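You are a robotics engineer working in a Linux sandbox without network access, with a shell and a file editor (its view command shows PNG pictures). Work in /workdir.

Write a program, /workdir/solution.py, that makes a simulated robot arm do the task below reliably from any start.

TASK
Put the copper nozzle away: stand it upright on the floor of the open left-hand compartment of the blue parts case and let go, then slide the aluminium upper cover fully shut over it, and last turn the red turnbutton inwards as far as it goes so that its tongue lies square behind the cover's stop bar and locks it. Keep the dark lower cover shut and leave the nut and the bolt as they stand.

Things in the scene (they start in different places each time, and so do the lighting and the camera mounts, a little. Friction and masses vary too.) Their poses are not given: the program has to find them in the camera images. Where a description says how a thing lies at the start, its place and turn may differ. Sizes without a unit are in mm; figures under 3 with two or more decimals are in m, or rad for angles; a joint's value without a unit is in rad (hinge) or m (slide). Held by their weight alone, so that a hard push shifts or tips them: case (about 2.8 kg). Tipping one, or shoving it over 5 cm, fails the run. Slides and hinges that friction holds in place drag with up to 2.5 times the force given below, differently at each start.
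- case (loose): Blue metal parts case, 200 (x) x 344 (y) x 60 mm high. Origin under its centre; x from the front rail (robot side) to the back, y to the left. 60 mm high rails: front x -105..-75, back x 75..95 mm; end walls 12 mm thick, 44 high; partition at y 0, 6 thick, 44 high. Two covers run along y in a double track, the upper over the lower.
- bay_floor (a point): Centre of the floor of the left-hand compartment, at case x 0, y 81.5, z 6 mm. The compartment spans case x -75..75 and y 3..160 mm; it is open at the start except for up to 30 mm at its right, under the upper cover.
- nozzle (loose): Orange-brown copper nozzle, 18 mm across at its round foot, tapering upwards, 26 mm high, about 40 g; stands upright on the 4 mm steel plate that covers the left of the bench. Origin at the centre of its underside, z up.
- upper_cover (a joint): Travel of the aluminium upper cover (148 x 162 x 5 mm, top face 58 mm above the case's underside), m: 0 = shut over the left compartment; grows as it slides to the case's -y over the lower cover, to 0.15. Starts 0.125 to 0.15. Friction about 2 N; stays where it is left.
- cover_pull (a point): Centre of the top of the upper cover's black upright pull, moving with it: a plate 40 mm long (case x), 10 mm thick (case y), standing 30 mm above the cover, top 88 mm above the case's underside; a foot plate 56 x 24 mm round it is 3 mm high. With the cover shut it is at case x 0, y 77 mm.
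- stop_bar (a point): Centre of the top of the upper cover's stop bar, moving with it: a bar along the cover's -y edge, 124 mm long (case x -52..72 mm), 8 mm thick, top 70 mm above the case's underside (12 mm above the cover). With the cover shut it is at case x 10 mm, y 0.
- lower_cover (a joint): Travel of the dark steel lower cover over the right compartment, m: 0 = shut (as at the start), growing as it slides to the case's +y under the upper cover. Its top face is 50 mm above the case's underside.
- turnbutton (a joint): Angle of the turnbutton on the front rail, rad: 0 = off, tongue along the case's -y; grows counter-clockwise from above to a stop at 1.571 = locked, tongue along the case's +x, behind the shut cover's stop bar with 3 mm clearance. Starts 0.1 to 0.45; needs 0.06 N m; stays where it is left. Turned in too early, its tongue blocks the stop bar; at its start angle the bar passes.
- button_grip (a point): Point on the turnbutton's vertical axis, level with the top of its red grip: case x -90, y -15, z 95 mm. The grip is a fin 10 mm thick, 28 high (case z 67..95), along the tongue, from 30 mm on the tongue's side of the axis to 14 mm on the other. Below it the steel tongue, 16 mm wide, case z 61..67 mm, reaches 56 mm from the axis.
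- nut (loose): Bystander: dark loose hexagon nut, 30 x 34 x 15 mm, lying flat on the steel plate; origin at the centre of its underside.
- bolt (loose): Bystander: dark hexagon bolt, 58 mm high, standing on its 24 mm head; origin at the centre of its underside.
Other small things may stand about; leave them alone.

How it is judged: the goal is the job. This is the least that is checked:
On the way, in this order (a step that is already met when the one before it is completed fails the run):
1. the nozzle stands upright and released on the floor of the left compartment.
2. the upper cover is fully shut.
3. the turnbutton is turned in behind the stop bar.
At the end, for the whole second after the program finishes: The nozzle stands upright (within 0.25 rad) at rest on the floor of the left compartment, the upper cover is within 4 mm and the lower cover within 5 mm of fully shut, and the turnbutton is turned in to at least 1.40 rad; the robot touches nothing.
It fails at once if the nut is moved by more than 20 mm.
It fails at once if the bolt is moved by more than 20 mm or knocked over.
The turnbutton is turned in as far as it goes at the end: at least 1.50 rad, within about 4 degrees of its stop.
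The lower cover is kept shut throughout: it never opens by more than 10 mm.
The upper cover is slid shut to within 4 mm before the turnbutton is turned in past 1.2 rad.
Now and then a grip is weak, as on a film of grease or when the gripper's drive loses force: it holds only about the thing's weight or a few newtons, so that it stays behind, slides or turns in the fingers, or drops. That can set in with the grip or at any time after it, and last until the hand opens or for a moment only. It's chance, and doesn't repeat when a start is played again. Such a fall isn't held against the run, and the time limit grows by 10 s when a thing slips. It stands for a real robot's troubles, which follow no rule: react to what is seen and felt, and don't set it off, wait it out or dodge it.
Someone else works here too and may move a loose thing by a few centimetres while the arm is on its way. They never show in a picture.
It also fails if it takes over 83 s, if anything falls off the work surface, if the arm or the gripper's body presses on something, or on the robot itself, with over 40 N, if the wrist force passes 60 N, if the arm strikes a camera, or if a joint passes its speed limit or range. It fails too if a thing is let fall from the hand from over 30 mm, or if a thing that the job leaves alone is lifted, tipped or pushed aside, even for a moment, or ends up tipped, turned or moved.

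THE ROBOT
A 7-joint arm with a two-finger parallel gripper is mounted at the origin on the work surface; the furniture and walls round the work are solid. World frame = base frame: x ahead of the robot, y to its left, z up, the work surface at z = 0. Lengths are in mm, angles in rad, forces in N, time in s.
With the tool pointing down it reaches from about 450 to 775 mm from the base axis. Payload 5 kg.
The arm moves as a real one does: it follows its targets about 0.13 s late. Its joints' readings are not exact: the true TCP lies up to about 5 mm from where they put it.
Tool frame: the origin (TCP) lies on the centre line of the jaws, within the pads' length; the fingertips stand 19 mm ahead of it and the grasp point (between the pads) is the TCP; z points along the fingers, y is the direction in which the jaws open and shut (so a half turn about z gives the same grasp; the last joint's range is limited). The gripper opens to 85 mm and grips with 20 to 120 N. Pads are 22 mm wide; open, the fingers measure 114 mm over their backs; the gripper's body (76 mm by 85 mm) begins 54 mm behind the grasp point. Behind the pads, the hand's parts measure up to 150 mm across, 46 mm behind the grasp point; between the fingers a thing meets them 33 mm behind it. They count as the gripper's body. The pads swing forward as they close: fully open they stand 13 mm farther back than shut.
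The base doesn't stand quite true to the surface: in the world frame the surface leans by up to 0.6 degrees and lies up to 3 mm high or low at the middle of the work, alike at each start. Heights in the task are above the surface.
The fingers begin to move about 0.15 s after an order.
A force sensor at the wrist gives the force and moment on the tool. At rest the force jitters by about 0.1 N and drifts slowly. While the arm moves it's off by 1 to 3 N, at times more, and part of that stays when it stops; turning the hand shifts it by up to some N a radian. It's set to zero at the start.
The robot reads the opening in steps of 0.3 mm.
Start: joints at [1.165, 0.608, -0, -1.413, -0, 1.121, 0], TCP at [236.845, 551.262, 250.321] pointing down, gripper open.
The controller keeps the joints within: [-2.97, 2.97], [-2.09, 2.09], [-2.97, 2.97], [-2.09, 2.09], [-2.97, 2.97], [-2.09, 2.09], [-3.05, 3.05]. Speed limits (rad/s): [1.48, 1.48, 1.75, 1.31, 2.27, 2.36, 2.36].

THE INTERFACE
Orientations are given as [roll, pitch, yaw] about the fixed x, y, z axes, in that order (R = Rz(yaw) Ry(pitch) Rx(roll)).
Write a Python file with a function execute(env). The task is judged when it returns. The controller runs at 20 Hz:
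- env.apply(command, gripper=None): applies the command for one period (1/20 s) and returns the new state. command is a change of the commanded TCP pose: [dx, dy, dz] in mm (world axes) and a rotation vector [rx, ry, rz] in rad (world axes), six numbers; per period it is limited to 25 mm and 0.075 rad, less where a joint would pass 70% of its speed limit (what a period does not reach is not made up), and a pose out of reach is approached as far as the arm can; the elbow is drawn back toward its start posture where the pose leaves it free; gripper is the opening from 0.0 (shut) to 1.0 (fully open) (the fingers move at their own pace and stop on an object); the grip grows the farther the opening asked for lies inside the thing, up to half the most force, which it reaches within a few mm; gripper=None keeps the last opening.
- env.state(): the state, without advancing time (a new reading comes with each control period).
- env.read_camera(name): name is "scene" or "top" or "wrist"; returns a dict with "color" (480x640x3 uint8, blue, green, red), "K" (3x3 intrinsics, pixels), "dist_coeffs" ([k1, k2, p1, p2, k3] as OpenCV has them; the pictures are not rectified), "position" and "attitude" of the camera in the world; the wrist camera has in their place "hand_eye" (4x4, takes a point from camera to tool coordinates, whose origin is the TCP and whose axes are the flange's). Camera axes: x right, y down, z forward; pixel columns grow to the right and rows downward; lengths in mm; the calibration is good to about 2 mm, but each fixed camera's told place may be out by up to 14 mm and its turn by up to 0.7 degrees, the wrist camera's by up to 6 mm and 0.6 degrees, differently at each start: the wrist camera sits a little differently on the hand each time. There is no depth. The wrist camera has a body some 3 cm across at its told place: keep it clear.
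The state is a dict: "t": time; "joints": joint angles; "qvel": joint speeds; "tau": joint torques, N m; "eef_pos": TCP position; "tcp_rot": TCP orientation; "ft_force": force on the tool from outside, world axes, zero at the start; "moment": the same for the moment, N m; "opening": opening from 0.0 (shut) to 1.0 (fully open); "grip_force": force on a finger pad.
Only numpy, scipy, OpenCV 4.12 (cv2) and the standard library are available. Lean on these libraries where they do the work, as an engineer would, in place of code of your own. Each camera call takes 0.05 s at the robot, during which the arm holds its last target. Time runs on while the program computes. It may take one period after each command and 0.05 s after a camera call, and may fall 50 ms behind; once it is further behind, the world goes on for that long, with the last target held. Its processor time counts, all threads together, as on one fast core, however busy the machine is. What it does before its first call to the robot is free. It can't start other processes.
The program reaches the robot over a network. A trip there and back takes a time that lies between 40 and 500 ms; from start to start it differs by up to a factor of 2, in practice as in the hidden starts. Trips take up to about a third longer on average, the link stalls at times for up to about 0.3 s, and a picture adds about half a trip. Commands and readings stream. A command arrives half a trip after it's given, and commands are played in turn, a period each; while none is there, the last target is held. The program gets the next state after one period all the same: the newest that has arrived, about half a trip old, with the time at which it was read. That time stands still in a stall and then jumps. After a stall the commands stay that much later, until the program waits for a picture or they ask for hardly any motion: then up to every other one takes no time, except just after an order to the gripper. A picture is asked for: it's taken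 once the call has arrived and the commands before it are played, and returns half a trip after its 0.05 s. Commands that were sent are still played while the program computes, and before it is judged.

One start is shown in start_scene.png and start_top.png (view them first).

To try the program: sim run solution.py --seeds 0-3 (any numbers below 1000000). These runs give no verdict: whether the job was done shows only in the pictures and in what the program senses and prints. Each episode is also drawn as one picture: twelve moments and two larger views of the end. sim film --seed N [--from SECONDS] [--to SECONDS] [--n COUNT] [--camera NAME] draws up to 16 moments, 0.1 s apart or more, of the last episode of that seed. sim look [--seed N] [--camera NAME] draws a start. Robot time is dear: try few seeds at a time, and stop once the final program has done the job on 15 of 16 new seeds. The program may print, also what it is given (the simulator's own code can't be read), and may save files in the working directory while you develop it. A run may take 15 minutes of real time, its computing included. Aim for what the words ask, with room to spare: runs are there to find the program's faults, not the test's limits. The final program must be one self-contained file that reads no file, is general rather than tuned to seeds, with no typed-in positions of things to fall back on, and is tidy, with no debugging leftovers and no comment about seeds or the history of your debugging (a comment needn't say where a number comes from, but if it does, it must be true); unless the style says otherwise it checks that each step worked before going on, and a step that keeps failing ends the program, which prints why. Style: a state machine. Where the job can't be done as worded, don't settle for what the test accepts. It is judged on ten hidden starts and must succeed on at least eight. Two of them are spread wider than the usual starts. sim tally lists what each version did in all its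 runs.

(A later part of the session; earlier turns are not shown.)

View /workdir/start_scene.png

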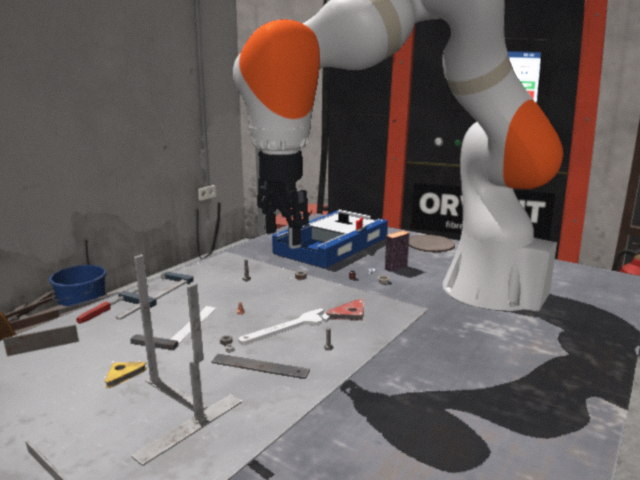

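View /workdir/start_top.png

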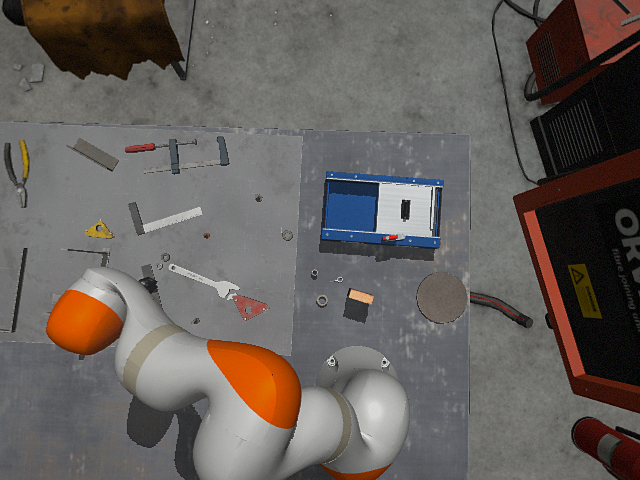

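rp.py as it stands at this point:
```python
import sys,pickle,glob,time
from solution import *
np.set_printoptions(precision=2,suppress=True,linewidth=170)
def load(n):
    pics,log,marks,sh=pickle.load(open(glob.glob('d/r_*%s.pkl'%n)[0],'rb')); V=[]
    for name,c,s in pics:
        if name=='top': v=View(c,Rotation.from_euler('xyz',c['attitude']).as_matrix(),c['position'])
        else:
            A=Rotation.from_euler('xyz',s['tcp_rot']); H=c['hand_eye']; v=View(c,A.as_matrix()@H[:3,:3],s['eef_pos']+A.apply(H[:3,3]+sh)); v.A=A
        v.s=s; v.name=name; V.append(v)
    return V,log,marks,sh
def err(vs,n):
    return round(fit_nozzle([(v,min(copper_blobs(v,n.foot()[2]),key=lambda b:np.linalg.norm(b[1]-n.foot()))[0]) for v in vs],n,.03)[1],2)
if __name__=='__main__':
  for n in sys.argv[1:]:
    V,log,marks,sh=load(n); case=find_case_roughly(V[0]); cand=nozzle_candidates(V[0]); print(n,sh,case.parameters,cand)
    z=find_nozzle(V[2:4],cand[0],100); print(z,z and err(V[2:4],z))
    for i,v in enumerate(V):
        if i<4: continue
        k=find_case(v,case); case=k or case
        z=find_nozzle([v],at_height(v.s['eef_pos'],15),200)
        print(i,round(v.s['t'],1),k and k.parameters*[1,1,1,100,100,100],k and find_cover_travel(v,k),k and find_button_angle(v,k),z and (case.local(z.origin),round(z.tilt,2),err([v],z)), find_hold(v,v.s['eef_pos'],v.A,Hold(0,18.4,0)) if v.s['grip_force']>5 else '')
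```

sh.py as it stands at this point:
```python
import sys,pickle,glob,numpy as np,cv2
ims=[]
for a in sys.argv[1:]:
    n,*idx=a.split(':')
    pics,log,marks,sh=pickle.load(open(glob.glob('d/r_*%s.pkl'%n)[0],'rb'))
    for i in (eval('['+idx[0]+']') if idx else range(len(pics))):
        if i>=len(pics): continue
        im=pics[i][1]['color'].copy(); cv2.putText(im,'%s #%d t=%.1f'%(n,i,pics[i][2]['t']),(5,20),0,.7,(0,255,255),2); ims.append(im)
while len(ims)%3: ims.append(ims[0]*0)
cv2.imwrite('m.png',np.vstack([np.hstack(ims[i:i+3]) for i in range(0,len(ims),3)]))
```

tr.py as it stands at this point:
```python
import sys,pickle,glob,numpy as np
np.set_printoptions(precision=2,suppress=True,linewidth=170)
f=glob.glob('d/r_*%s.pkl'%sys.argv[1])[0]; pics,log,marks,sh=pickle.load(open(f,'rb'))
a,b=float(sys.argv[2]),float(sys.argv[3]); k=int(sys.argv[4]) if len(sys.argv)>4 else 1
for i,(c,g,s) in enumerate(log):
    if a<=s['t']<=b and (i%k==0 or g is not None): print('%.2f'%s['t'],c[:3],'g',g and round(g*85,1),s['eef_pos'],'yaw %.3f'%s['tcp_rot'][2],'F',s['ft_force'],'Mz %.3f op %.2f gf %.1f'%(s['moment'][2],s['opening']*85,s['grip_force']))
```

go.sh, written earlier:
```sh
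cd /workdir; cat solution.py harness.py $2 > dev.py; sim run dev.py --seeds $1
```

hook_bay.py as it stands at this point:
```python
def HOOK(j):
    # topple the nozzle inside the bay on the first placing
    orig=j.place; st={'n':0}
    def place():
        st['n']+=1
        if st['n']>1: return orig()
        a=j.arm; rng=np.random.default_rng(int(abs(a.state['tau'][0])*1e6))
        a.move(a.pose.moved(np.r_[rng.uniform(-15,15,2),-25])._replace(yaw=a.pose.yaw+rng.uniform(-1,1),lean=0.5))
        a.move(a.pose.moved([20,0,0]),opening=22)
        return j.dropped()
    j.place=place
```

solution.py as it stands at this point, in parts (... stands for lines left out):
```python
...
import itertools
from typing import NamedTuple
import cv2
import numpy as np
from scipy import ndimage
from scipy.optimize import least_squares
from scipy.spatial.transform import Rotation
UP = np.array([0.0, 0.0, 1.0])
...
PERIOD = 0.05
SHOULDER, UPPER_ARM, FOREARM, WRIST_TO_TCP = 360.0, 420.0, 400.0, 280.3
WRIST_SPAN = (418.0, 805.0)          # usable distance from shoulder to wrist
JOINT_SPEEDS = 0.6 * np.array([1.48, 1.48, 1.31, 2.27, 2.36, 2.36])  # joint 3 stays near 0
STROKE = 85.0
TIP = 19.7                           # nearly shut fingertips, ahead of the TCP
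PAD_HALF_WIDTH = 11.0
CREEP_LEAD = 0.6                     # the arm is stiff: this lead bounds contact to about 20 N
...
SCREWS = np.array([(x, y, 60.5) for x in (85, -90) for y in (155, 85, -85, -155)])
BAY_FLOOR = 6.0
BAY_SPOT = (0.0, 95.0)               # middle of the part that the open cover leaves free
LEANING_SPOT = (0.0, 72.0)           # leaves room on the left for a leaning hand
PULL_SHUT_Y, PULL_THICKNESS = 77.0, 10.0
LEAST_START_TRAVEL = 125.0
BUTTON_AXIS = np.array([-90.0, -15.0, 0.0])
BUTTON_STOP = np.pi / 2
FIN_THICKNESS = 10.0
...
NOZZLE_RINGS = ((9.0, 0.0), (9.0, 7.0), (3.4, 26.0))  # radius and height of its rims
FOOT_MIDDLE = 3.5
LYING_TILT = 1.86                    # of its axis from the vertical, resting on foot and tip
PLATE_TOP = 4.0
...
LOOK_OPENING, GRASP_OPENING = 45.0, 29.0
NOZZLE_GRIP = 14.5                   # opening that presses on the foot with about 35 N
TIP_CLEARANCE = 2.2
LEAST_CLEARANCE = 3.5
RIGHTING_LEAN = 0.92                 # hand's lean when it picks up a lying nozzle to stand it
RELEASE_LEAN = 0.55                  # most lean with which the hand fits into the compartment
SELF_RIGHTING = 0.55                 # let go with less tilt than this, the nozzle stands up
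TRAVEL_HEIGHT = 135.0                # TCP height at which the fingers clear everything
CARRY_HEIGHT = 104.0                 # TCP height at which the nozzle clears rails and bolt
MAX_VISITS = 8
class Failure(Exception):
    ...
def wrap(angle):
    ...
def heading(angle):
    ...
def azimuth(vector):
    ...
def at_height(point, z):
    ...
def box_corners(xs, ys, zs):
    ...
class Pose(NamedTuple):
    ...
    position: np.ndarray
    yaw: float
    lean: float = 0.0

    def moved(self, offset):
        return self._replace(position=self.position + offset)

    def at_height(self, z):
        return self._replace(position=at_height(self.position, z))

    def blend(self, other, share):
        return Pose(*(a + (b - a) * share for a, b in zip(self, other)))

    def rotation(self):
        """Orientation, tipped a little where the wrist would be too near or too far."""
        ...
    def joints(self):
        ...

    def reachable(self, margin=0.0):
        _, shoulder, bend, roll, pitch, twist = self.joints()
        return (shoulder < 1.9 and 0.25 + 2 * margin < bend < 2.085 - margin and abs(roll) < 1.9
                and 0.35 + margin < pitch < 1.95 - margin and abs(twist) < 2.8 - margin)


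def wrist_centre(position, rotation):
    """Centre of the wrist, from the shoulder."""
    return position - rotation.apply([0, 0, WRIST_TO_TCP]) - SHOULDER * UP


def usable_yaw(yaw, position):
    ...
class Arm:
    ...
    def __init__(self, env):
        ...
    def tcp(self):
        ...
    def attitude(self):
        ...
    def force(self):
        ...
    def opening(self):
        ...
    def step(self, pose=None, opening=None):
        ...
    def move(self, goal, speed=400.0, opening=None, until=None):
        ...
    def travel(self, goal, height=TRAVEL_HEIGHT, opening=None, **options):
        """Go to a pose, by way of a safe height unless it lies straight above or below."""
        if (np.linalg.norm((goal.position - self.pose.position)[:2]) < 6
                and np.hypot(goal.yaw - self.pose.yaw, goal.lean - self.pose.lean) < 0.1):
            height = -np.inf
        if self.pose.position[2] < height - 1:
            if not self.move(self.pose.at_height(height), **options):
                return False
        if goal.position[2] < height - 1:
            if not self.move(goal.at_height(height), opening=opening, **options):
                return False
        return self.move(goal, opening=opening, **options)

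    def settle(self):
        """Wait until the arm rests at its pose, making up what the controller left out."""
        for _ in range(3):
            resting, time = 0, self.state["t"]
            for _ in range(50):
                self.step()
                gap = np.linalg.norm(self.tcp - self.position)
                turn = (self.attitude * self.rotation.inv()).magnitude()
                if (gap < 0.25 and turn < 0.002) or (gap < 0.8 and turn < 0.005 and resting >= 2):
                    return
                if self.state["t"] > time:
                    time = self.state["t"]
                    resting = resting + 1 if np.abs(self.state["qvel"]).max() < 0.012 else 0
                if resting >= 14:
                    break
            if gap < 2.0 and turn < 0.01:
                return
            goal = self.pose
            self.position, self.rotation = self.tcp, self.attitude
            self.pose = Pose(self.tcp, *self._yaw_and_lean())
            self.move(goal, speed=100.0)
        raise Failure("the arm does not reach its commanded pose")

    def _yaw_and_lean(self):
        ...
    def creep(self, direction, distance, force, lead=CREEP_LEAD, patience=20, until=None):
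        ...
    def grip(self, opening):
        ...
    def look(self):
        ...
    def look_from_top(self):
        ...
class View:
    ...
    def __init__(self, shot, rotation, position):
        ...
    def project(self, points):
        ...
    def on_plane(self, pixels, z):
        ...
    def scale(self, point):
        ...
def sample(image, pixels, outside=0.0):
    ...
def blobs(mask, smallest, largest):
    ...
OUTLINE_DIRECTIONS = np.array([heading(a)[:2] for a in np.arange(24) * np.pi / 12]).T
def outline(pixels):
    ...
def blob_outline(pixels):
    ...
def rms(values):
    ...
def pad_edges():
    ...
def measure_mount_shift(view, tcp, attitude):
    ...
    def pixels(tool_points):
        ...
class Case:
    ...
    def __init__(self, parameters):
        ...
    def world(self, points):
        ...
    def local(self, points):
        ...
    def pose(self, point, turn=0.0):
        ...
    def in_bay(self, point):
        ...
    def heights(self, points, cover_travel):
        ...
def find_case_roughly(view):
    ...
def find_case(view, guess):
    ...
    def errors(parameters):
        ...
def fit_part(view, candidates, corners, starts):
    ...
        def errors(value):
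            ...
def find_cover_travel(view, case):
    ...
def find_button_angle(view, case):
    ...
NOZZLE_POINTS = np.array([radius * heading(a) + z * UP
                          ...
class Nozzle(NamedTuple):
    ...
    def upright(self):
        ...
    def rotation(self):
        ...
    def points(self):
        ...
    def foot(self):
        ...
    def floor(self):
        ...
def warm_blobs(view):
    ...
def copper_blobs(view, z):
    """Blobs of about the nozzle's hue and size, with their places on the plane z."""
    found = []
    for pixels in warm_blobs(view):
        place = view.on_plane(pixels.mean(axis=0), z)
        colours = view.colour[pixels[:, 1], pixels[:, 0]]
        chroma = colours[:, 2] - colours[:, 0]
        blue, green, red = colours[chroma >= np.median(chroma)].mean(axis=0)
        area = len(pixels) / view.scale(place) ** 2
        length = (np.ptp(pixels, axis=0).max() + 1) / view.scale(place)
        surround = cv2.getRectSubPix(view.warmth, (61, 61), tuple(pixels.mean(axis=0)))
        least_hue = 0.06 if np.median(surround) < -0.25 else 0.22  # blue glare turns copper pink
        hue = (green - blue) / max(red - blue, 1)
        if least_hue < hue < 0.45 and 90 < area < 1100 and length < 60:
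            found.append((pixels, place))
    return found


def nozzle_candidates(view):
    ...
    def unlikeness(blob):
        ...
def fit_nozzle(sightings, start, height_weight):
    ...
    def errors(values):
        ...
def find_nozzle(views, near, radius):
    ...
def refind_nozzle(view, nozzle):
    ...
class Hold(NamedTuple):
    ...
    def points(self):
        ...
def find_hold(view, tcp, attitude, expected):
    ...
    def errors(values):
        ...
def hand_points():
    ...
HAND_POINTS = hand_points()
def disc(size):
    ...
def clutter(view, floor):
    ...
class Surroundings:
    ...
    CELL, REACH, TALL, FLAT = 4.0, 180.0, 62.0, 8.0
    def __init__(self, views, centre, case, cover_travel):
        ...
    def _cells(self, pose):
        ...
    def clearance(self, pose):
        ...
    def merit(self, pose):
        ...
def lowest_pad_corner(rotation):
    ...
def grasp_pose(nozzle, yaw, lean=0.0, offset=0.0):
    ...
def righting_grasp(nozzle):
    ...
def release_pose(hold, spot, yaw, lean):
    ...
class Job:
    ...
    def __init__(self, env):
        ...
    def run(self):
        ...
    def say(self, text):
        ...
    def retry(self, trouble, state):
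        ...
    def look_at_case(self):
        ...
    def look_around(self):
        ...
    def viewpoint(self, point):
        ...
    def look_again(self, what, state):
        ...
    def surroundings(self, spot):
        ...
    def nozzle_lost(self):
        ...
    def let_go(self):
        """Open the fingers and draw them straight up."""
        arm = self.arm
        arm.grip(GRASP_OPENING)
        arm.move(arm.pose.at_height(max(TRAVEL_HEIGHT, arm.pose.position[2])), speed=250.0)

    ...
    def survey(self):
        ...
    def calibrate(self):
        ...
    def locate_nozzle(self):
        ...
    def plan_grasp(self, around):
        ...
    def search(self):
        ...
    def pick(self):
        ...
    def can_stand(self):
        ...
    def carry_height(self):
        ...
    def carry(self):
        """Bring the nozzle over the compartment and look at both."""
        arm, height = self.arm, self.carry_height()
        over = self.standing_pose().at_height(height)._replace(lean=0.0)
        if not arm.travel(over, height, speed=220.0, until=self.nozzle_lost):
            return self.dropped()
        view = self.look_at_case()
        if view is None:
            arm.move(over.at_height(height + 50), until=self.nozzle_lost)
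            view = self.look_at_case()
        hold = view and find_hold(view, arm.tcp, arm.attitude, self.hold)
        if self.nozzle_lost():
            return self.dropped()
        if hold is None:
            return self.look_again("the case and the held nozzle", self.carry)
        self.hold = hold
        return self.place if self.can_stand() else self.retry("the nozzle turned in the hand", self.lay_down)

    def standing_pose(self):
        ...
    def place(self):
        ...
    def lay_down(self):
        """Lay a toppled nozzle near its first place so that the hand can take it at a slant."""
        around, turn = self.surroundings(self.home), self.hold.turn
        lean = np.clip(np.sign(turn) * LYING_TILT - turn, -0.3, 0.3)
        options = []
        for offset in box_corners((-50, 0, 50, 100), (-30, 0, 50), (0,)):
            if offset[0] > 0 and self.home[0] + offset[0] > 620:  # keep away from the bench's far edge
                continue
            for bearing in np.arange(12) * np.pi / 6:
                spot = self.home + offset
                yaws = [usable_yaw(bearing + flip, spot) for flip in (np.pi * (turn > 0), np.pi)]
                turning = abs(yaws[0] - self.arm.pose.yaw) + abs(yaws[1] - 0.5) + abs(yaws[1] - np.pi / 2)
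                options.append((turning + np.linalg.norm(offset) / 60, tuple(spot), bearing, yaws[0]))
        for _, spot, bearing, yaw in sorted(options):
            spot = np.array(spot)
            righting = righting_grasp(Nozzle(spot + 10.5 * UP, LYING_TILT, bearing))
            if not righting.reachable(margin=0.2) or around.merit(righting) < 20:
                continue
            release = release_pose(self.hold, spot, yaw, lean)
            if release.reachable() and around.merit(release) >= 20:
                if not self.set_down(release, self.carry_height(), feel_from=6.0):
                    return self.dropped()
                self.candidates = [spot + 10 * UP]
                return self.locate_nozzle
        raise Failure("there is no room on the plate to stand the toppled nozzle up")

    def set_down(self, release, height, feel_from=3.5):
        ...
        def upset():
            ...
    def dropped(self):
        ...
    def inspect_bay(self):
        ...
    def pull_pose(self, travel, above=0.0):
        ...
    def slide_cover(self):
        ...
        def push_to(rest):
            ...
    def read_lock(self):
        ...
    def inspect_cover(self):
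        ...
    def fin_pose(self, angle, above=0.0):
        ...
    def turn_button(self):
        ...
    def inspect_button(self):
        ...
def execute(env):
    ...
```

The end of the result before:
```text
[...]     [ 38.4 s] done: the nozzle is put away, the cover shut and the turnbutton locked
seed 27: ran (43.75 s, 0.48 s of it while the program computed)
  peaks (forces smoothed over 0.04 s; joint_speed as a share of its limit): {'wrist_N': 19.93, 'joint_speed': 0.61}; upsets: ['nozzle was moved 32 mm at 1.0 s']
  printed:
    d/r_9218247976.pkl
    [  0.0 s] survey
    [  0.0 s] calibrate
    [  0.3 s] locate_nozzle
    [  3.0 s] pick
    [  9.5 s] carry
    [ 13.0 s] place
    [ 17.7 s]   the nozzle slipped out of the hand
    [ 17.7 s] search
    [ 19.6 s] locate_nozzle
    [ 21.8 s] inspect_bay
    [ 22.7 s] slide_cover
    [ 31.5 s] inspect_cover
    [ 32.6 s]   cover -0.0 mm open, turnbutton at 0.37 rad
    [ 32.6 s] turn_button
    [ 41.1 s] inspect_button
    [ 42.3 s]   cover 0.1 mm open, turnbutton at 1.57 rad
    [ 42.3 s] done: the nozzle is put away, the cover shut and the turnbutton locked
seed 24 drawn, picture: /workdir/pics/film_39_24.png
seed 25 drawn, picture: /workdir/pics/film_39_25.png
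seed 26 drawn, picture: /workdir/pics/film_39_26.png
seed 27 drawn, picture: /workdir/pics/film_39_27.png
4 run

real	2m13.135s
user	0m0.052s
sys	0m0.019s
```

```bash
cd /workdir; sed -i 's/-25\])/-12])/; s/lean=0.5/lean=1.05/; s/yaw=a.pose.yaw+rng.uniform(-1,1)/yaw=a.pose.yaw+rng.uniform(-1.3,0)/' hook_bay.py; cat solution.py harness.py hook_bay.py > dev2.py; (sim run dev2.py --seeds 24-25 > o2.txt &) ; ./go.sh 12-13 hook_drop.py; sleep 100; cat o2.txt
```

```text
seed 12: ran (19.92 s, 0.59 s of it while the program computed)
  peaks (forces smoothed over 0.04 s; joint_speed as a share of its limit): {'wrist_N': 15.36, 'joint_speed': 0.36}
  printed:
    drop at step 26
    d/r_9218390169.pkl
    [  0.0 s] survey
    [  0.0 s] calibrate
    [  0.3 s] locate_nozzle
    [  2.7 s] pick
    [  8.2 s] carry
    [ 10.5 s]   the nozzle slipped out of the hand
    [ 10.5 s] search
    [ 11.4 s] locate_nozzle
    [ 13.5 s] pick
    [ 18.4 s] lay_down
    [ 18.4 s] giving up: there is no room on the plate to stand the toppled nozzle up
seed 13: ran (23.27 s, 0.5 s of it while the program computed)
  peaks (forces smoothed over 0.04 s; joint_speed as a share of its limit): {'wrist_N': 5.85, 'joint_speed': 0.57}; upsets: ['nozzle was moved 32 mm at 1.0 s']
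  printed:
    drop at step 26
    d/r_9218390339.pkl
    [  0.0 s] survey
    [  0.0 s] calibrate
    [  0.3 s] locate_nozzle
    [  3.0 s] pick
    [  9.0 s] carry
    [ 11.4 s]   the nozzle slipped out of the hand
    [ 11.4 s] search
    [ 12.5 s] locate_nozzle
    [ 14.8 s] pick
    [ 21.8 s] lay_down
    [ 21.8 s] giving up: there is no room on the plate to stand the toppled nozzle up
seed 12 drawn, picture: /workdir/pics/film_43_12.png
seed 13 drawn, picture: /workdir/pics/film_43_13.png
2 run
```

```bash
cd /workdir; sleep 20; cat o2.txt; cat > t14.py <<'E'
from rp import *
ims=[]
for f in sorted(glob.glob('d/r_*'))[-20:]:
    V,log,marks,sh=load(f[-14:-4]); case=find_case_roughly(V[0]); z=find_nozzle(V[2:4],nozzle_candidates(V[0])[0],100)
    if z is None: continue
    home=at_height(z.origin,z.floor()); S=Surroundings(V[2:4],home,case,125); out=[]
    for off in box_corners((-50,0,50,100),(-30,0,50),(0,)):
        for b in np.arange(12)*np.pi/6:
            r=righting_grasp(Nozzle(home+off+10.5*UP,LYING_TILT,b)); out.append((r.reachable(),r.reachable(.1),r.reachable(.2),S.clearance(r)>10,S.merit(r)>=20))
    o=np.array(out); print(f[-8:-4],home,o.sum(0),(o[:,2]&o[:,4]).sum(),(o[:,1]&o[:,3]).sum())
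for b in np.arange(12)*np.pi/6:
    print(round(b,2),*[righting_grasp(Nozzle(np.array([x,300,15.]),LYING_TILT,b)).joints()[[2,3,4,5]] for x in (400,500,600)])
E
python3 t14.py
```

```text
5406 [588.71 237.47   7.64] [70 57 45 69 54] 17 29
5555 [342.06 282.48   4.65] [38 16  3 35 26] 0 3
5652 [550.32 326.78   7.43] [62 55 44 23 16] 6 12
5737 [449.35 346.06   6.22] [72 56 35 40 33] 3 12
8003 [505.69 428.64   6.99] [65 54 44 59 52] 18 23
8004 [440.73 331.22   5.95] [71 55 32 38 28] 5 16
8006 [509.82 223.79   6.24] [68 55 32 25 17] 0 5
8062 [403.23 339.92   5.52] [70 47 23 49 44] 3 10
6461 [467.65 346.44   6.26] [72 57 40 15  9] 2 5
0984 [389.97 321.37   5.44] [62 36 16 50 38] 2 11
2920 [531.57 368.86   7.38] [65 57 44 28 19] 9 14
8651 [562.92 344.14   6.61] [60 50 43 42 33] 14 18
7961 [379.7  353.97   5.06] [68 44 22 41 30] 2 8
7976 [373.24 358.37   4.68] [67 41 20 43 36] 0 9
8034 [569.62 277.77   7.81] [66 55 47 52 39] 12 19
8140 [573.09 327.49   6.63] [62 52 43 31 26] 13 16
0169 [449.35 346.06   6.22] [72 56 35 40 33] 3 12
0174 [569.62 277.77   7.84] [66 55 47 52 39] 12 19
0339 [342.14 282.56   5.01] [38 16  3 35 24] 0 3
0.0 [ 0.99  0.35  1.7  -2.82] [ 0.36  0.34  2.02 -2.75] [ 0.    0.31  2.05 -2.78]
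0.52 [ 0.82  0.07  1.85 -3.07] [ 0.29  0.01  2.07 -3.13] [ 0.   -0.04  2.11  3.09]
1.05 [ 0.89 -0.22  1.79  2.92] [ 0.36 -0.32  2.03  2.77] [ 0.   -0.38  2.02  2.69]
1.57 [ 1.15 -0.5   1.55  2.73] [ 0.83 -0.58  1.67  2.56] [ 0.32 -0.66  1.82  2.36]
2.09 [ 1.5  -0.81  1.24  2.67] [ 1.3  -0.88  1.27  2.52] [ 1.02 -0.91  1.32  2.33]
2.62 [ 1.86 -1.29  0.97  2.82] [ 1.71 -1.38  0.94  2.67] [ 1.51 -1.39  0.9   2.48]
3.14 [ 2.13 -1.92  0.83  2.9 ] [ 2.03 -2.21  0.84  3.01] [ 1.83 -2.26  0.71  2.86]
3.67 [ 2.28 -2.84  0.64  3.04] [ 2.14 -3.11  0.7   3.13] [ 1.93  3.03  0.71 -3.11]
4.19 [ 2.2   2.19  0.7  -2.8 ] [ 2.05  2.27  0.84 -3.03] [ 1.77  2.03  0.73 -2.76]
4.71 [ 2.02  1.62  0.91 -2.97] [ 1.74  1.42  0.92 -2.69] [ 1.41  1.25  0.98 -2.43]
5.24 [ 1.67  1.    1.1  -2.71] [ 1.33  0.9   1.25 -2.52] [ 0.88  0.84  1.43 -2.32]
5.76 [ 1.31  0.63  1.41 -2.68] [ 0.86  0.59  1.65 -2.55] [ 0.24  0.6   1.86 -2.44]
```

```bash
cd /workdir; cat o2.txt; python3 - <<'E'
from rp import *
for n,ts in (('5555',(47.6,50.5,81.4)),('5652',(20.1,25,38)),('5406',(31.6,35,46))):
    V,log,marks,sh=load(n)
    for t in ts:
        s=min((l[2] for l in log),key=lambda s:abs(s['t']-t)); A=Rotation.from_euler('xyz',s['tcp_rot'])
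        y,_,l=(A*Rotation.from_euler('x',np.pi)).as_euler('ZXY'); print(s['joints'],Pose(s['eef_pos'],y,-l).joints(),round(y,2),round(-l,2))
E
```

```text
seed 24: stopped at 83.00 s: out of time (83.0 s, 0.73 s of it while the program computed)
  peaks (forces smoothed over 0.04 s; joint_speed as a share of its limit): {'wrist_N': 17.67, 'joint_speed': 0.7}; upsets: ['nozzle was moved 35 mm at 1.0 s']
  printed:
    d/r_9218390426.pkl
    [  0.0 s] survey
    [  0.0 s] calibrate
    [  0.3 s] locate_nozzle
    [  2.9 s] pick
    [  8.6 s] carry
    [ 12.1 s] place
    [ 16.7 s]   the nozzle slipped out of the hand
    [ 16.7 s] search
    [ 20.7 s] locate_nozzle
    [ 23.0 s] pick
    [ 28.8 s] lay_down
    [ 38.2 s] locate_nozzle
    [ 41.3 s] pick
    [ 50.1 s] carry
    [ 58.8 s] place
    [ 65.3 s] inspect_bay
    [ 67.5 s] slide_cover
    [ 78.2 s] inspect_cover
    [ 79.2 s]   cover 0.4 mm open, turnbutton at 0.23 rad
    [ 79.2 s] turn_button
seed 25: ran (43.14 s, 0.91 s of it while the program computed)
  peaks (forces smoothed over 0.04 s; joint_speed as a share of its limit): {'wrist_N': 3.74, 'joint_speed': 0.69}
  printed:
    d/r_9218390174.pkl
    [  0.0 s] survey
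    [  0.0 s] calibrate
    [  0.3 s] locate_nozzle
    [  3.2 s] pick
    [ 10.1 s] carry
    [ 12.6 s] place
    [ 16.3 s]   the nozzle slipped out of the hand
    [ 16.3 s] search
    [ 20.6 s] locate_nozzle
    [ 22.8 s]   there is no room for the hand round the nozzle
    [ 22.8 s] locate_nozzle
    [ 25.8 s]   the nozzle has moved
    [ 25.8 s] locate_nozzle
    [ 27.5 s]   no nozzle here
    [ 27.5 s] search
    [ 29.1 s] locate_nozzle
    [ 31.8 s]   the nozzle has moved
    [ 31.8 s] locate_nozzle
    [ 33.6 s]   no nozzle here
    [ 33.6 s] search
    [ 35.2 s] locate_nozzle
    [ 38.5 s]   the nozzle has moved
    [ 38.5 s] locate_nozzle
    [ 40.2 s]   no nozzle here
    [ 40.2 s] search
    [ 41.8 s] giving up: 'locate_nozzle' keeps failing; last trouble: no nozzle here
[ 0.02  1.14  0.55 -1.44  0.07  1.38 -2.44] [ 0.37  1.05  1.44  0.5   1.48 -2.77] 2.87 0.92
[ 0.17  1.19  0.32 -1.39  0.23  1.36 -2.61] [ 0.38  1.16  1.39  0.49  1.43 -2.8 ] 2.89 0.92
[-0.22  1.02  0.55 -1.8   0.42  0.92 -2.38] [ 0.2   0.92  1.8   0.89  1.15 -2.73] 2.24 0.92
[ 0.1   1.54  0.54 -0.38  0.11  1.91 -2.29] [ 0.2   1.52  0.38  0.61  1.94 -2.4 ] 2.61 0.92
[ 0.15  1.61  0.38 -0.33  0.2   1.87 -2.41] [ 0.21  1.58  0.36  0.55  1.87 -2.47] 2.66 0.88
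[ 0.49  0.95 -0.3  -1.69 -0.5   0.67 -1.03] [ 0.26  0.92  1.69 -0.83  0.78 -0.8 ] 1.75 -0.55
[-0.06  1.38  0.54 -0.79  0.12  1.69 -2.32] [ 0.14  1.33  0.79  0.58  1.76 -2.52] 2.54 0.92
[ 0.04  1.47  0.33 -0.67  0.26  1.72 -2.44] [ 0.15  1.46  0.67  0.55  1.77 -2.55] 2.59 0.92
[ 0.38  1.03 -0.21 -1.43 -0.35  1.   -0.82] [ 0.24  1.02  1.43 -0.55  1.05 -0.69] 1.3 -0.55
```

```bash
cd /workdir; python3 sh.py 0174:6,7,8,9,10,11 0426:6,8,11; python3 tr.py 0426 50 59 14 | cut -c1-90; python3 tr.py 0426 67.5 78 14 | cut -c1-130
```

View /workdir/m.png

```text
50.56 [0.   0.   7.48] g None [424.37 330.64  34.83] yaw -1.004 F [ 0.11  0.85 -1.59] Mz -
51.25 [ 3.32 -5.42  0.  ] g None [425.27 329.52 103.56] yaw -0.995 F [ 0.3   1.24 -0.98] M
51.96 [ 4.62 -7.52  0.  ] g None [470.22 259.73 104.51] yaw -0.509 F [-1.14  1.62  0.17] M
52.66 [ 0.73 -1.19  0.  ] g None [514.31 184.26 103.64] yaw 0.017 F [ 0.06  0.35 -0.23] Mz
53.36 [ 0.73 -1.19  0.  ] g None [524.4  167.51 103.42] yaw 0.129 F [ 0.17  0.08 -0.26] Mz
54.07 [ 2.11 -3.44  0.  ] g None [537.52 147.62 103.77] yaw 0.273 F [-1.41  1.31 -0.37] Mz
54.76 [ 5.37 -8.75  0.  ] g None [581.7   77.14 103.62] yaw 0.771 F [-0.2  -0.16 -0.54] Mz
55.47 [0. 0. 0.] g None [644.46 -27.83 103.56] yaw 1.492 F [ 0.36 -0.11 -0.1 ] Mz -0.011 o
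56.17 [0. 0. 0.] g None [646.77 -31.72 103.61] yaw 1.520 F [-0.81  0.04 -0.52] Mz -0.032 o
56.85 [0. 0. 0.] g None [646.77 -31.71 103.61] yaw 1.520 F [-0.66 -0.06 -0.57] Mz -0.016 o
57.56 [0. 0. 0.] g None [646.77 -31.71 103.61] yaw 1.520 F [-0.57 -0.03 -0.57] Mz -0.025 o
58.26 [0. 0. 0.] g None [649.11 -35.45 103.86] yaw 1.543 F [-0.31  0.15 -0.52] Mz -0.028 o
67.55 [ 0.09 -1.75 -1.22] g 45.0 [ 642.37 -105.21  192.64] yaw -0.016 F [-0.33 -0.15 -0.24] Mz 0.010 op 85.14 gf 0.0
67.91 [ 0.27 -5.24 -3.65] g None [ 644.16 -129.23  175.69] yaw -0.015 F [0.17 2.72 1.2 ] Mz -0.013 op 60.01 gf 0.0
68.60 [ 0.   -0.   -0.39] g 29.0 [ 646.02 -176.15  143.07] yaw -0.016 F [-0.49  0.24 -0.18] Mz -0.022 op 44.93 gf 0.0
68.80 [ 0.02 -0.01 -3.47] g None [ 646.07 -176.1   141.77] yaw -0.016 F [0.19 0.48 0.31] Mz -0.015 op 41.39 gf 0.0
69.50 [0. 0. 0.] g None [ 646.22 -176.35   94.83] yaw -0.016 F [-0.12  0.24 -0.18] Mz 0.000 op 28.97 gf 0.0
69.66 [0. 0. 0.] g 9.7 [ 646.27 -176.33   93.74] yaw -0.016 F [-0.12  0.21  0.  ] Mz -0.005 op 28.97 gf 0.0
70.20 [ 0.    0.   -0.17] g None [ 646.3  -176.43   93.68] yaw -0.016 F [ 0.  -0.4  0.6] Mz -0.075 op 9.76 gf 5.7
70.90 [0. 0. 0.] g None [ 646.72 -161.98   93.02] yaw -0.016 F [-3.99 -2.2  13.97] Mz -0.071 op 9.76 gf 7.5
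71.61 [0. 0. 0.] g None [ 646.79 -158.85   93.02] yaw -0.016 F [-3.05 -3.02 15.43] Mz -0.087 op 9.76 gf 7.7
72.29 [0. 0. 0.] g None [ 646.8  -158.85   93.03] yaw -0.016 F [-2.6  -2.98 15.66] Mz -0.083 op 9.76 gf 7.8
73.00 [0. 0. 0.] g None [ 646.79 -158.85   93.03] yaw -0.016 F [-2.71 -3.   15.89] Mz -0.090 op 9.76 gf 7.8
73.88 [ 0.07  4.48 -0.06] g None [ 647.13 -140.79   92.75] yaw -0.017 F [-2.55 -4.09 15.3 ] Mz -0.061 op 9.76 gf 7.7
74.58 [ 0.07  4.2  -0.06] g None [648.32 -78.41  91.9 ] yaw -0.016 F [-1.19 -3.81 16.08] Mz -0.077 op 9.76 gf 8.0
75.29 [0. 0. 0.] g None [648.85 -46.83  91.47] yaw -0.016 F [-0.54 -3.11 16.97] Mz -0.084 op 9.76 gf 8.2
75.99 [0.   0.02 0.  ] g None [648.87 -46.57  91.48] yaw -0.016 F [-0.69 -3.14 16.86] Mz -0.075 op 9.76 gf 8.2
76.68 [0.   0.21 0.  ] g None [648.91 -44.33  91.49] yaw -0.016 F [-0.42 -3.08 16.57] Mz -0.080 op 9.76 gf 8.2
77.38 [0. 0. 0.] g 29.0 [648.95 -42.5   91.49] yaw -0.017 F [ 0.13 -8.37 14.77] Mz -0.056 op 9.76 gf 8.2
```

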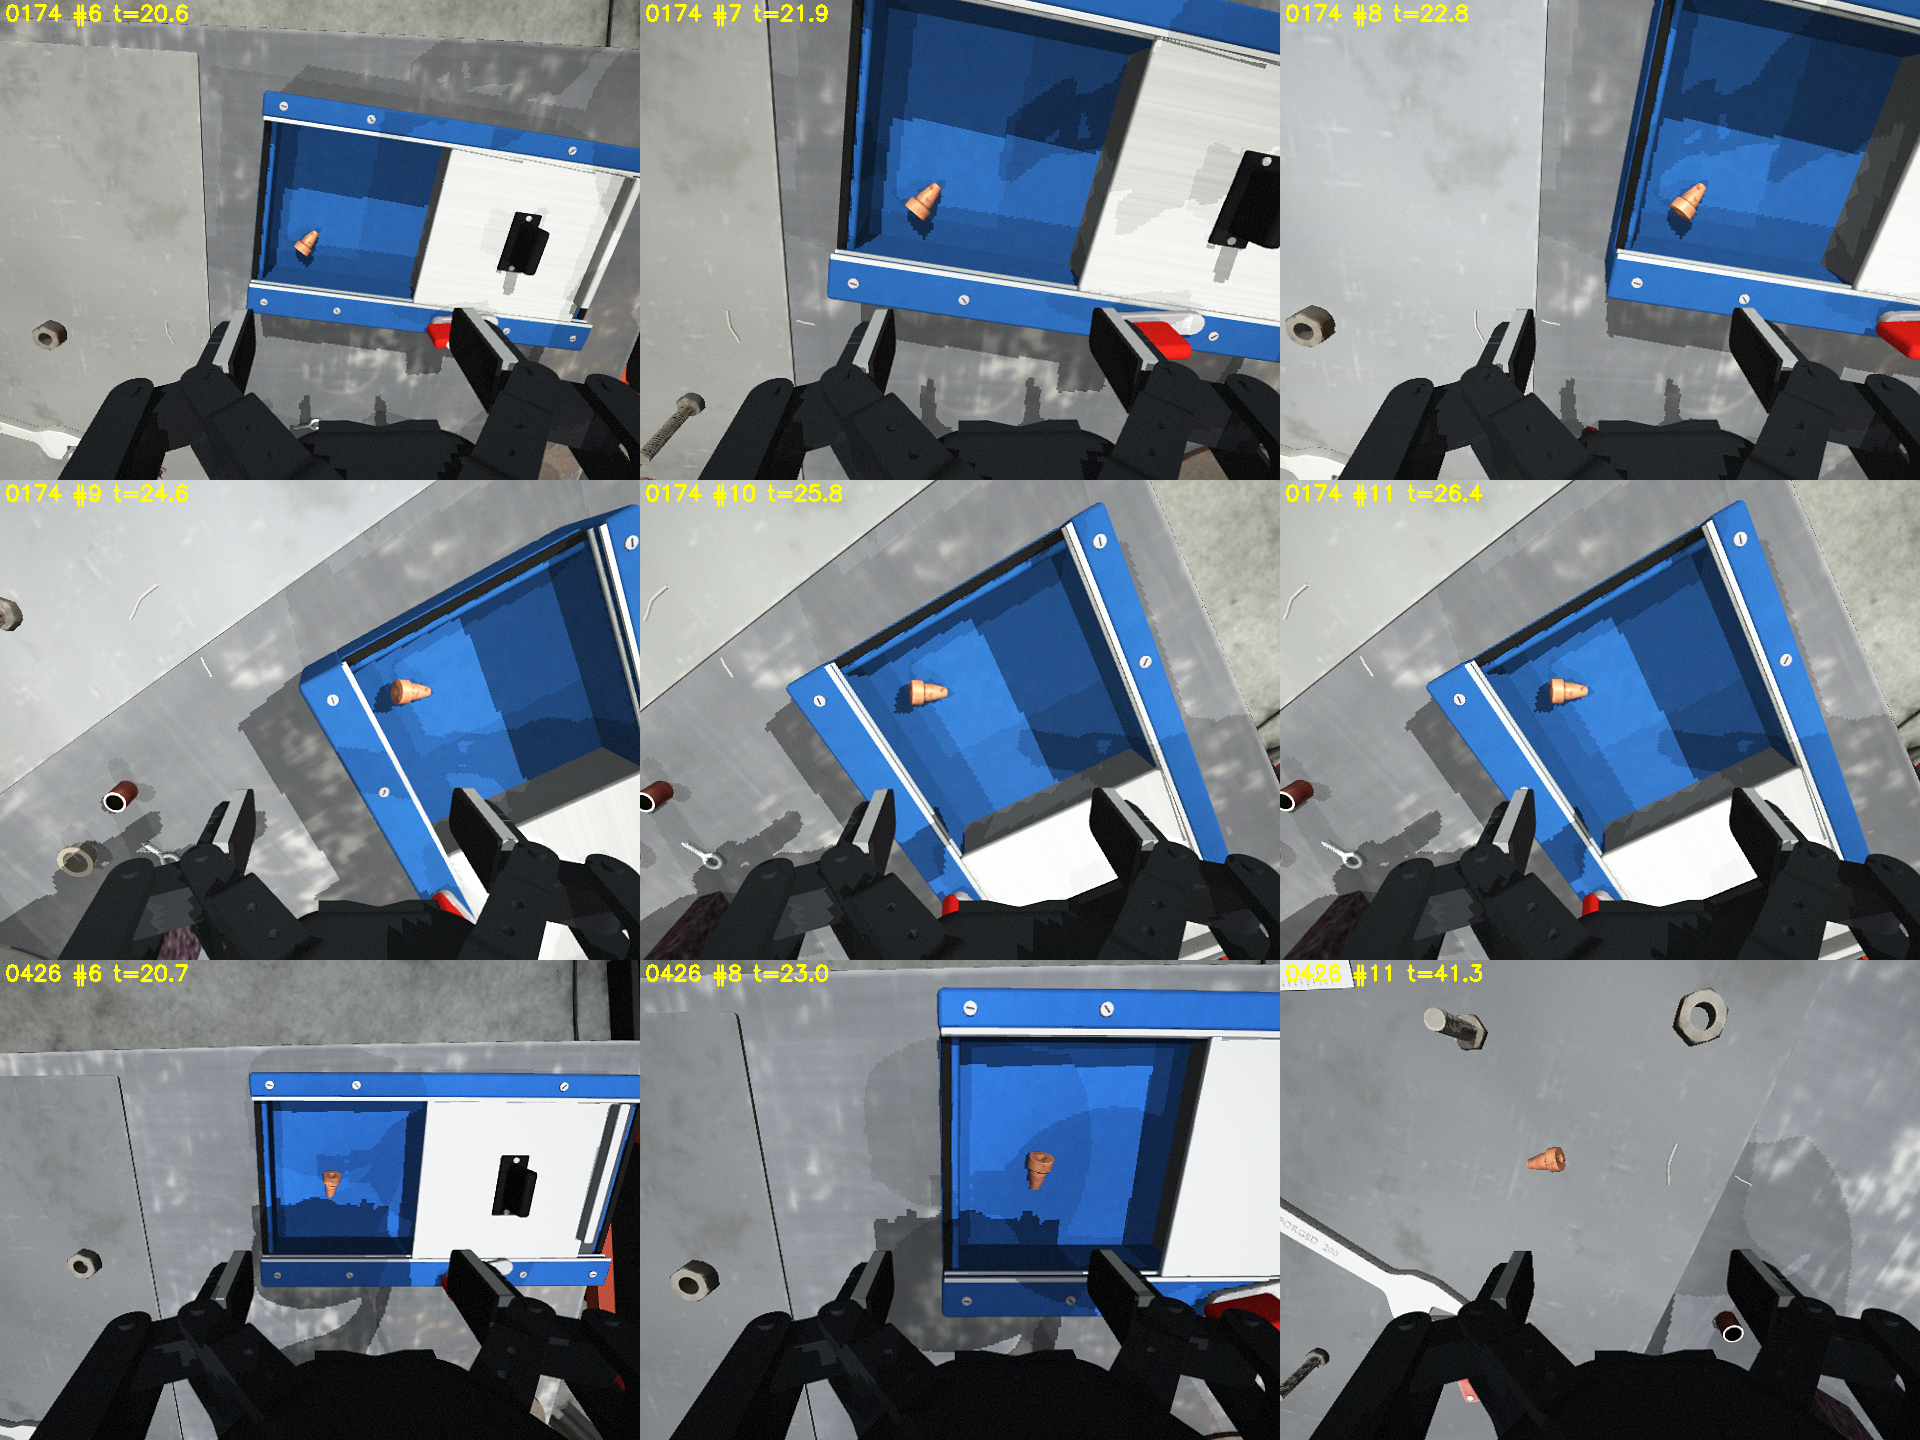

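```bash
cd /workdir; python3 - <<'E'
s=open('solution.py').read()
def rep(a,b):
    global s
    assert a in s, a
    s=s.replace(a,b)
def span(a,b,new):
    global s
    i=s.index(a); j=s.index(b,i); s=s[:i]+new+s[j:]
span("        return (shoulder < 1.9 and","def wrist_centre",'''        return (shoulder < 1.9 and 0.25 + 3 * margin < bend < 2.085 - margin and abs(roll) < 1.9
                and 0.35 + margin < pitch < 1.95 - margin and abs(twist) < 2.92 - margin)


''')
rep("reachable(margin=0.2) or around.merit(righting) < 20","reachable(margin=0.08) or around.clearance(righting) < 12")
rep("around.merit(release) >= 20","around.merit(release) > 17")
rep('''    def at_height(self, z):
        return self._replace(position=at_height(self.position, z))
''','''    def straight_at(self, z):
        """The same place and yaw at another height, without the lean."""
        return Pose(at_height(self.position, z), self.yaw)
''')
rep("self.standing_pose().at_height(height)._replace(lean=0.0)","self.standing_pose().straight_at(height)")
s=s.replace("pose.at_height(","pose.straight_at(").replace("goal.at_height(","goal.straight_at(").replace("over.at_height(","over.straight_at(")
span("            resting, time = 0, self.state","            goal = self.pose\n",'''            resting = 0
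            for _ in range(50):
                last = self.state
                self.step()
                if self.state["t"] > last["t"]:
                    still = np.abs(np.subtract(self.state["joints"], last["joints"])).max() < 3e-4
                    resting = resting + 1 if still else 0
                gap = np.linalg.norm(self.tcp - self.position)
                turn = (self.attitude * self.rotation.inv()).magnitude()
                if (gap < 0.25 and turn < 0.002) or (gap < 2.0 and turn < 0.015 and resting >= 4):
                    return
                if resting >= 14:
                    break
''')
rep("""        chroma = colours[:, 2] - colours[:, 0]
        blue, green, red = colours[chroma >= np.median(chroma)].mean(axis=0)
""","""        colours = colours[colours[:, 2] <= max(240, np.percentile(colours[:, 2], 30))]  # not burnt out
        chroma = colours[:, 2] - colours[:, 0]
        blue, green, red = colours[chroma >= np.median(chroma)].mean(axis=0)
""")
open('solution.py','w').write(s)
E
grep -n "\.at_height" solution.py; python3 - <<'E'
from rp import *
V,log,marks,sh=load('0174')
for v in V[6:12]:
    for p in warm_blobs(v):
        if len(p)>150:
            c=v.colour[p[:,1],p[:,0]]; c=c[c[:,2]<=max(240,np.percentile(c[:,2],30))]; ch=c[:,2]-c[:,0]; b,g,r=c[ch>=np.median(ch)].mean(0); print(len(p),round((g-b)/(r-b),2),round(r),end=' | ')
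    print(find_nozzle([v],at_height(v.s['eef_pos'],15),150))
E
sed -i 's/r.reachable(.1),r.reachable(.2),S.clearance(r)>10,S.merit(r)>=20/r.reachable(.08),r.reachable(.08),S.clearance(r)>12,S.merit(r)>=20/' t14.py; python3 t14.py | head -20; ./go.sh 12-15 hook_drop.py
```

```text
327 0.36 224 | 498 0.04 207 | 246 0.49 95 | Nozzle(origin=array([563.55,  89.68,  12.55]), tilt=np.float64(1.9986869667349236), bearing=np.float64(5.595780793808613))
680 0.36 224 | 1306 0.04 209 | 496 0.56 102 | 662 0.57 100 | 1091 0.46 100 | Nozzle(origin=array([564.62,  89.18,  16.99]), tilt=np.float64(1.9335480714857736), bearing=np.float64(-0.6587633623216967))
737 0.36 221 | 516 0.49 106 | 1074 0.03 208 | Nozzle(origin=array([565.37,  88.82,  18.69]), tilt=np.float64(1.9251552118646602), bearing=np.float64(5.6002944150481815))
735 0.35 194 | 366 0.16 99 | 319 0.03 210 | Nozzle(origin=array([564.77,  89.68,  21.25]), tilt=np.float64(1.8717056552354663), bearing=np.float64(-0.6562994697045689))
685 0.36 224 | 502 0.16 89 | 284 0.03 204 | Nozzle(origin=array([564.5 ,  88.36,  17.48]), tilt=np.float64(1.9240787819808598), bearing=np.float64(-0.6783779161092087))
695 0.36 223 | 500 0.16 89 | 305 0.03 201 | Nozzle(origin=array([564.96,  88.72,  19.76]), tilt=np.float64(1.9224154841945764), bearing=np.float64(-0.6781063239263976))
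5406 [588.71 237.47   7.64] [70 60 60 62 54] 21 27
5555 [342.06 282.48   4.65] [71 49 49 31 26] 8 11
5652 [550.32 326.78   7.43] [62 54 54 22 16] 8 11
5737 [449.35 346.06   6.22] [76 67 67 38 33] 13 16
8003 [505.69 428.64   6.99] [66 58 58 53 52] 23 23
8004 [440.73 331.22   5.95] [76 69 69 34 28] 16 20
8006 [509.82 223.79   6.24] [80 71 71 23 17] 5 7
8062 [403.23 339.92   5.52] [78 71 71 45 44] 18 18
6461 [467.65 346.44   6.26] [78 65 65 12  9] 5 6
0984 [389.97 321.37   5.44] [77 69 69 46 38] 21 24
2920 [531.57 368.86   7.38] [65 57 57 22 19] 10 11
8651 [562.92 344.14   6.61] [60 50 50 38 33] 16 17
7961 [379.7  353.97   5.06] [79 72 72 35 30] 13 16
7976 [373.24 358.37   4.68] [80 71 71 40 36] 16 19
8034 [569.62 277.77   7.81] [66 57 57 47 39] 15 19
8140 [573.09 327.49   6.63] [62 51 51 29 26] 14 15
0169 [449.35 346.06   6.22] [76 67 67 38 33] 13 16
0174 [569.62 277.77   7.84] [66 57 57 47 39] 15 19
0339 [342.14 282.56   5.01] [71 49 49 30 24] 6 10
0426 [379.7  353.96   5.15] [79 72 72 35 30] 13 16
seed 12: stopped at 83.00 s: out of time (83.0 s, 0.77 s of it while the program computed)
  peaks (forces smoothed over 0.04 s; joint_speed as a share of its limit): {'wrist_N': 21.71, 'joint_speed': 0.63}
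  printed:
    drop at step 26
    d/r_9218735595.pkl
    [  0.0 s] survey
    [  0.0 s] calibrate
    [  0.3 s] locate_nozzle
    [  2.7 s] pick
    [  8.2 s] carry
    [ 10.5 s]   the nozzle slipped out of the hand
    [ 10.5 s] search
    [ 11.4 s] locate_nozzle
    [ 13.4 s] pick
    [ 18.1 s] lay_down
    [ 25.8 s] locate_nozzle
    [ 29.0 s] pick
    [ 36.1 s] lay_down
    [ 44.0 s] locate_nozzle
    [ 46.7 s] pick
    [ 54.6 s] carry
    [ 59.0 s] place
    [ 65.0 s] inspect_bay
    [ 67.0 s] slide_cover
    [ 79.3 s] inspect_cover
    [ 80.5 s]   cover 0.2 mm open, turnbutton at 0.19 rad
    [ 80.5 s] turn_button
seed 13: ran (64.82 s, 0.53 s of it while the program computed)
  peaks (forces smoothed over 0.04 s; joint_speed as a share of its limit): {'wrist_N': 22.01, 'joint_speed': 0.68}; upsets: ['nozzle was moved 32 mm at 1.0 s']
  printed:
    drop at step 26
    d/r_9218735659.pkl
    [  0.0 s] survey
    [  0.0 s] calibrate
    [  0.3 s] locate_nozzle
    [  2.9 s] pick
    [  9.0 s] carry
    [ 11.4 s]   the nozzle slipped out of the hand
    [ 11.4 s] search
    [ 12.5 s] locate_nozzle
    [ 14.8 s] pick
    [ 23.3 s] carry
    [ 30.6 s] place
    [ 36.5 s] inspect_bay
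    [ 38.6 s] slide_cover
    [ 51.2 s] inspect_cover
    [ 52.5 s]   cover 0.3 mm open, turnbutton at 0.28 rad
    [ 52.5 s] turn_button
    [ 62.4 s] inspect_button
    [ 63.4 s]   cover 0.4 mm open, turnbutton at 1.56 rad
    [ 63.4 s] done: the nozzle is put away, the cover shut and the turnbutton locked
seed 14: ran (38.0 s, 1.27 s of it while the program computed)
  peaks (forces smoothed over 0.04 s; joint_speed as a share of its limit): {'wrist_N': 3.45, 'joint_speed': 0.54}
  printed:
    drop at step 14
    d/r_9218734991.pkl
    [  0.0 s] survey
    [  0.0 s] calibrate
    [  0.3 s] locate_nozzle
    [  3.0 s] pick
    [  9.5 s] carry
    [ 11.2 s]   the nozzle slipped out of the hand
    [ 11.2 s] search
    [ 12.9 s] locate_nozzle
    [ 14.8 s]   there is no room for the hand round the nozzle
    [ 14.8 s] locate_nozzle
    [ 17.8 s]   there is no room for the hand round the nozzle
    [ 17.8 s] locate_nozzle
    [ 21.8 s]   there is no room for the hand round the nozzle
    [ 21.8 s] locate_nozzle
    [ 25.3 s]   there is no room for the hand round the nozzle
    [ 25.3 s] locate_nozzle
    [ 29.0 s]   there is no room for the hand round the nozzle
    [ 29.0 s] locate_nozzle
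    [ 32.5 s]   there is no room for the hand round the nozzle
    [ 32.5 s] locate_nozzle
    [ 36.5 s]   there is no room for the hand round the nozzle
    [ 36.5 s] giving up: 'locate_nozzle' keeps failing; last trouble: there is no room for the hand round the nozzle
seed 15: ran (34.4 s, 0.96 s of it while the program computed)
  peaks (forces smoothed over 0.04 s; joint_speed as a share of its limit): {'wrist_N': 3.41, 'joint_speed': 0.49}
  printed:
    drop at step 18
    d/r_9218734923.pkl
    [  0.0 s] survey
    [  0.0 s] calibrate
    [  0.3 s] locate_nozzle
    [  3.2 s] pick
    [  9.8 s] carry
    [ 11.5 s]   the nozzle slipped out of the hand
    [ 11.5 s] search
    [ 12.6 s] locate_nozzle
    [ 14.5 s]   there is no room for the hand round the nozzle
    [ 14.5 s] locate_nozzle
    [ 17.2 s]   there is no room for the hand round the nozzle
    [ 17.2 s] locate_nozzle
    [ 20.7 s]   the nozzle has moved
    [ 20.7 s] locate_nozzle
    [ 22.4 s]   no nozzle here
    [ 22.4 s] search
    [ 24.0 s] locate_nozzle
    [ 26.8 s]   the nozzle has moved
    [ 26.8 s] locate_nozzle
    [ 28.7 s]   no nozzle here
    [ 28.7 s] search
    [ 30.3 s] locate_nozzle
    [ 33.0 s]   the nozzle has moved
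    [ 33.0 s] giving up: 'locate_nozzle' keeps failing; last trouble: the nozzle has moved
seed 12 drawn, picture: /workdir/pics/film_47_12.png
seed 13 drawn, picture: /workdir/pics/film_47_13.png
seed 14 drawn, picture: /workdir/pics/film_47_14.png
seed 15 drawn, picture: /workdir/pics/film_47_15.png
4 run
```

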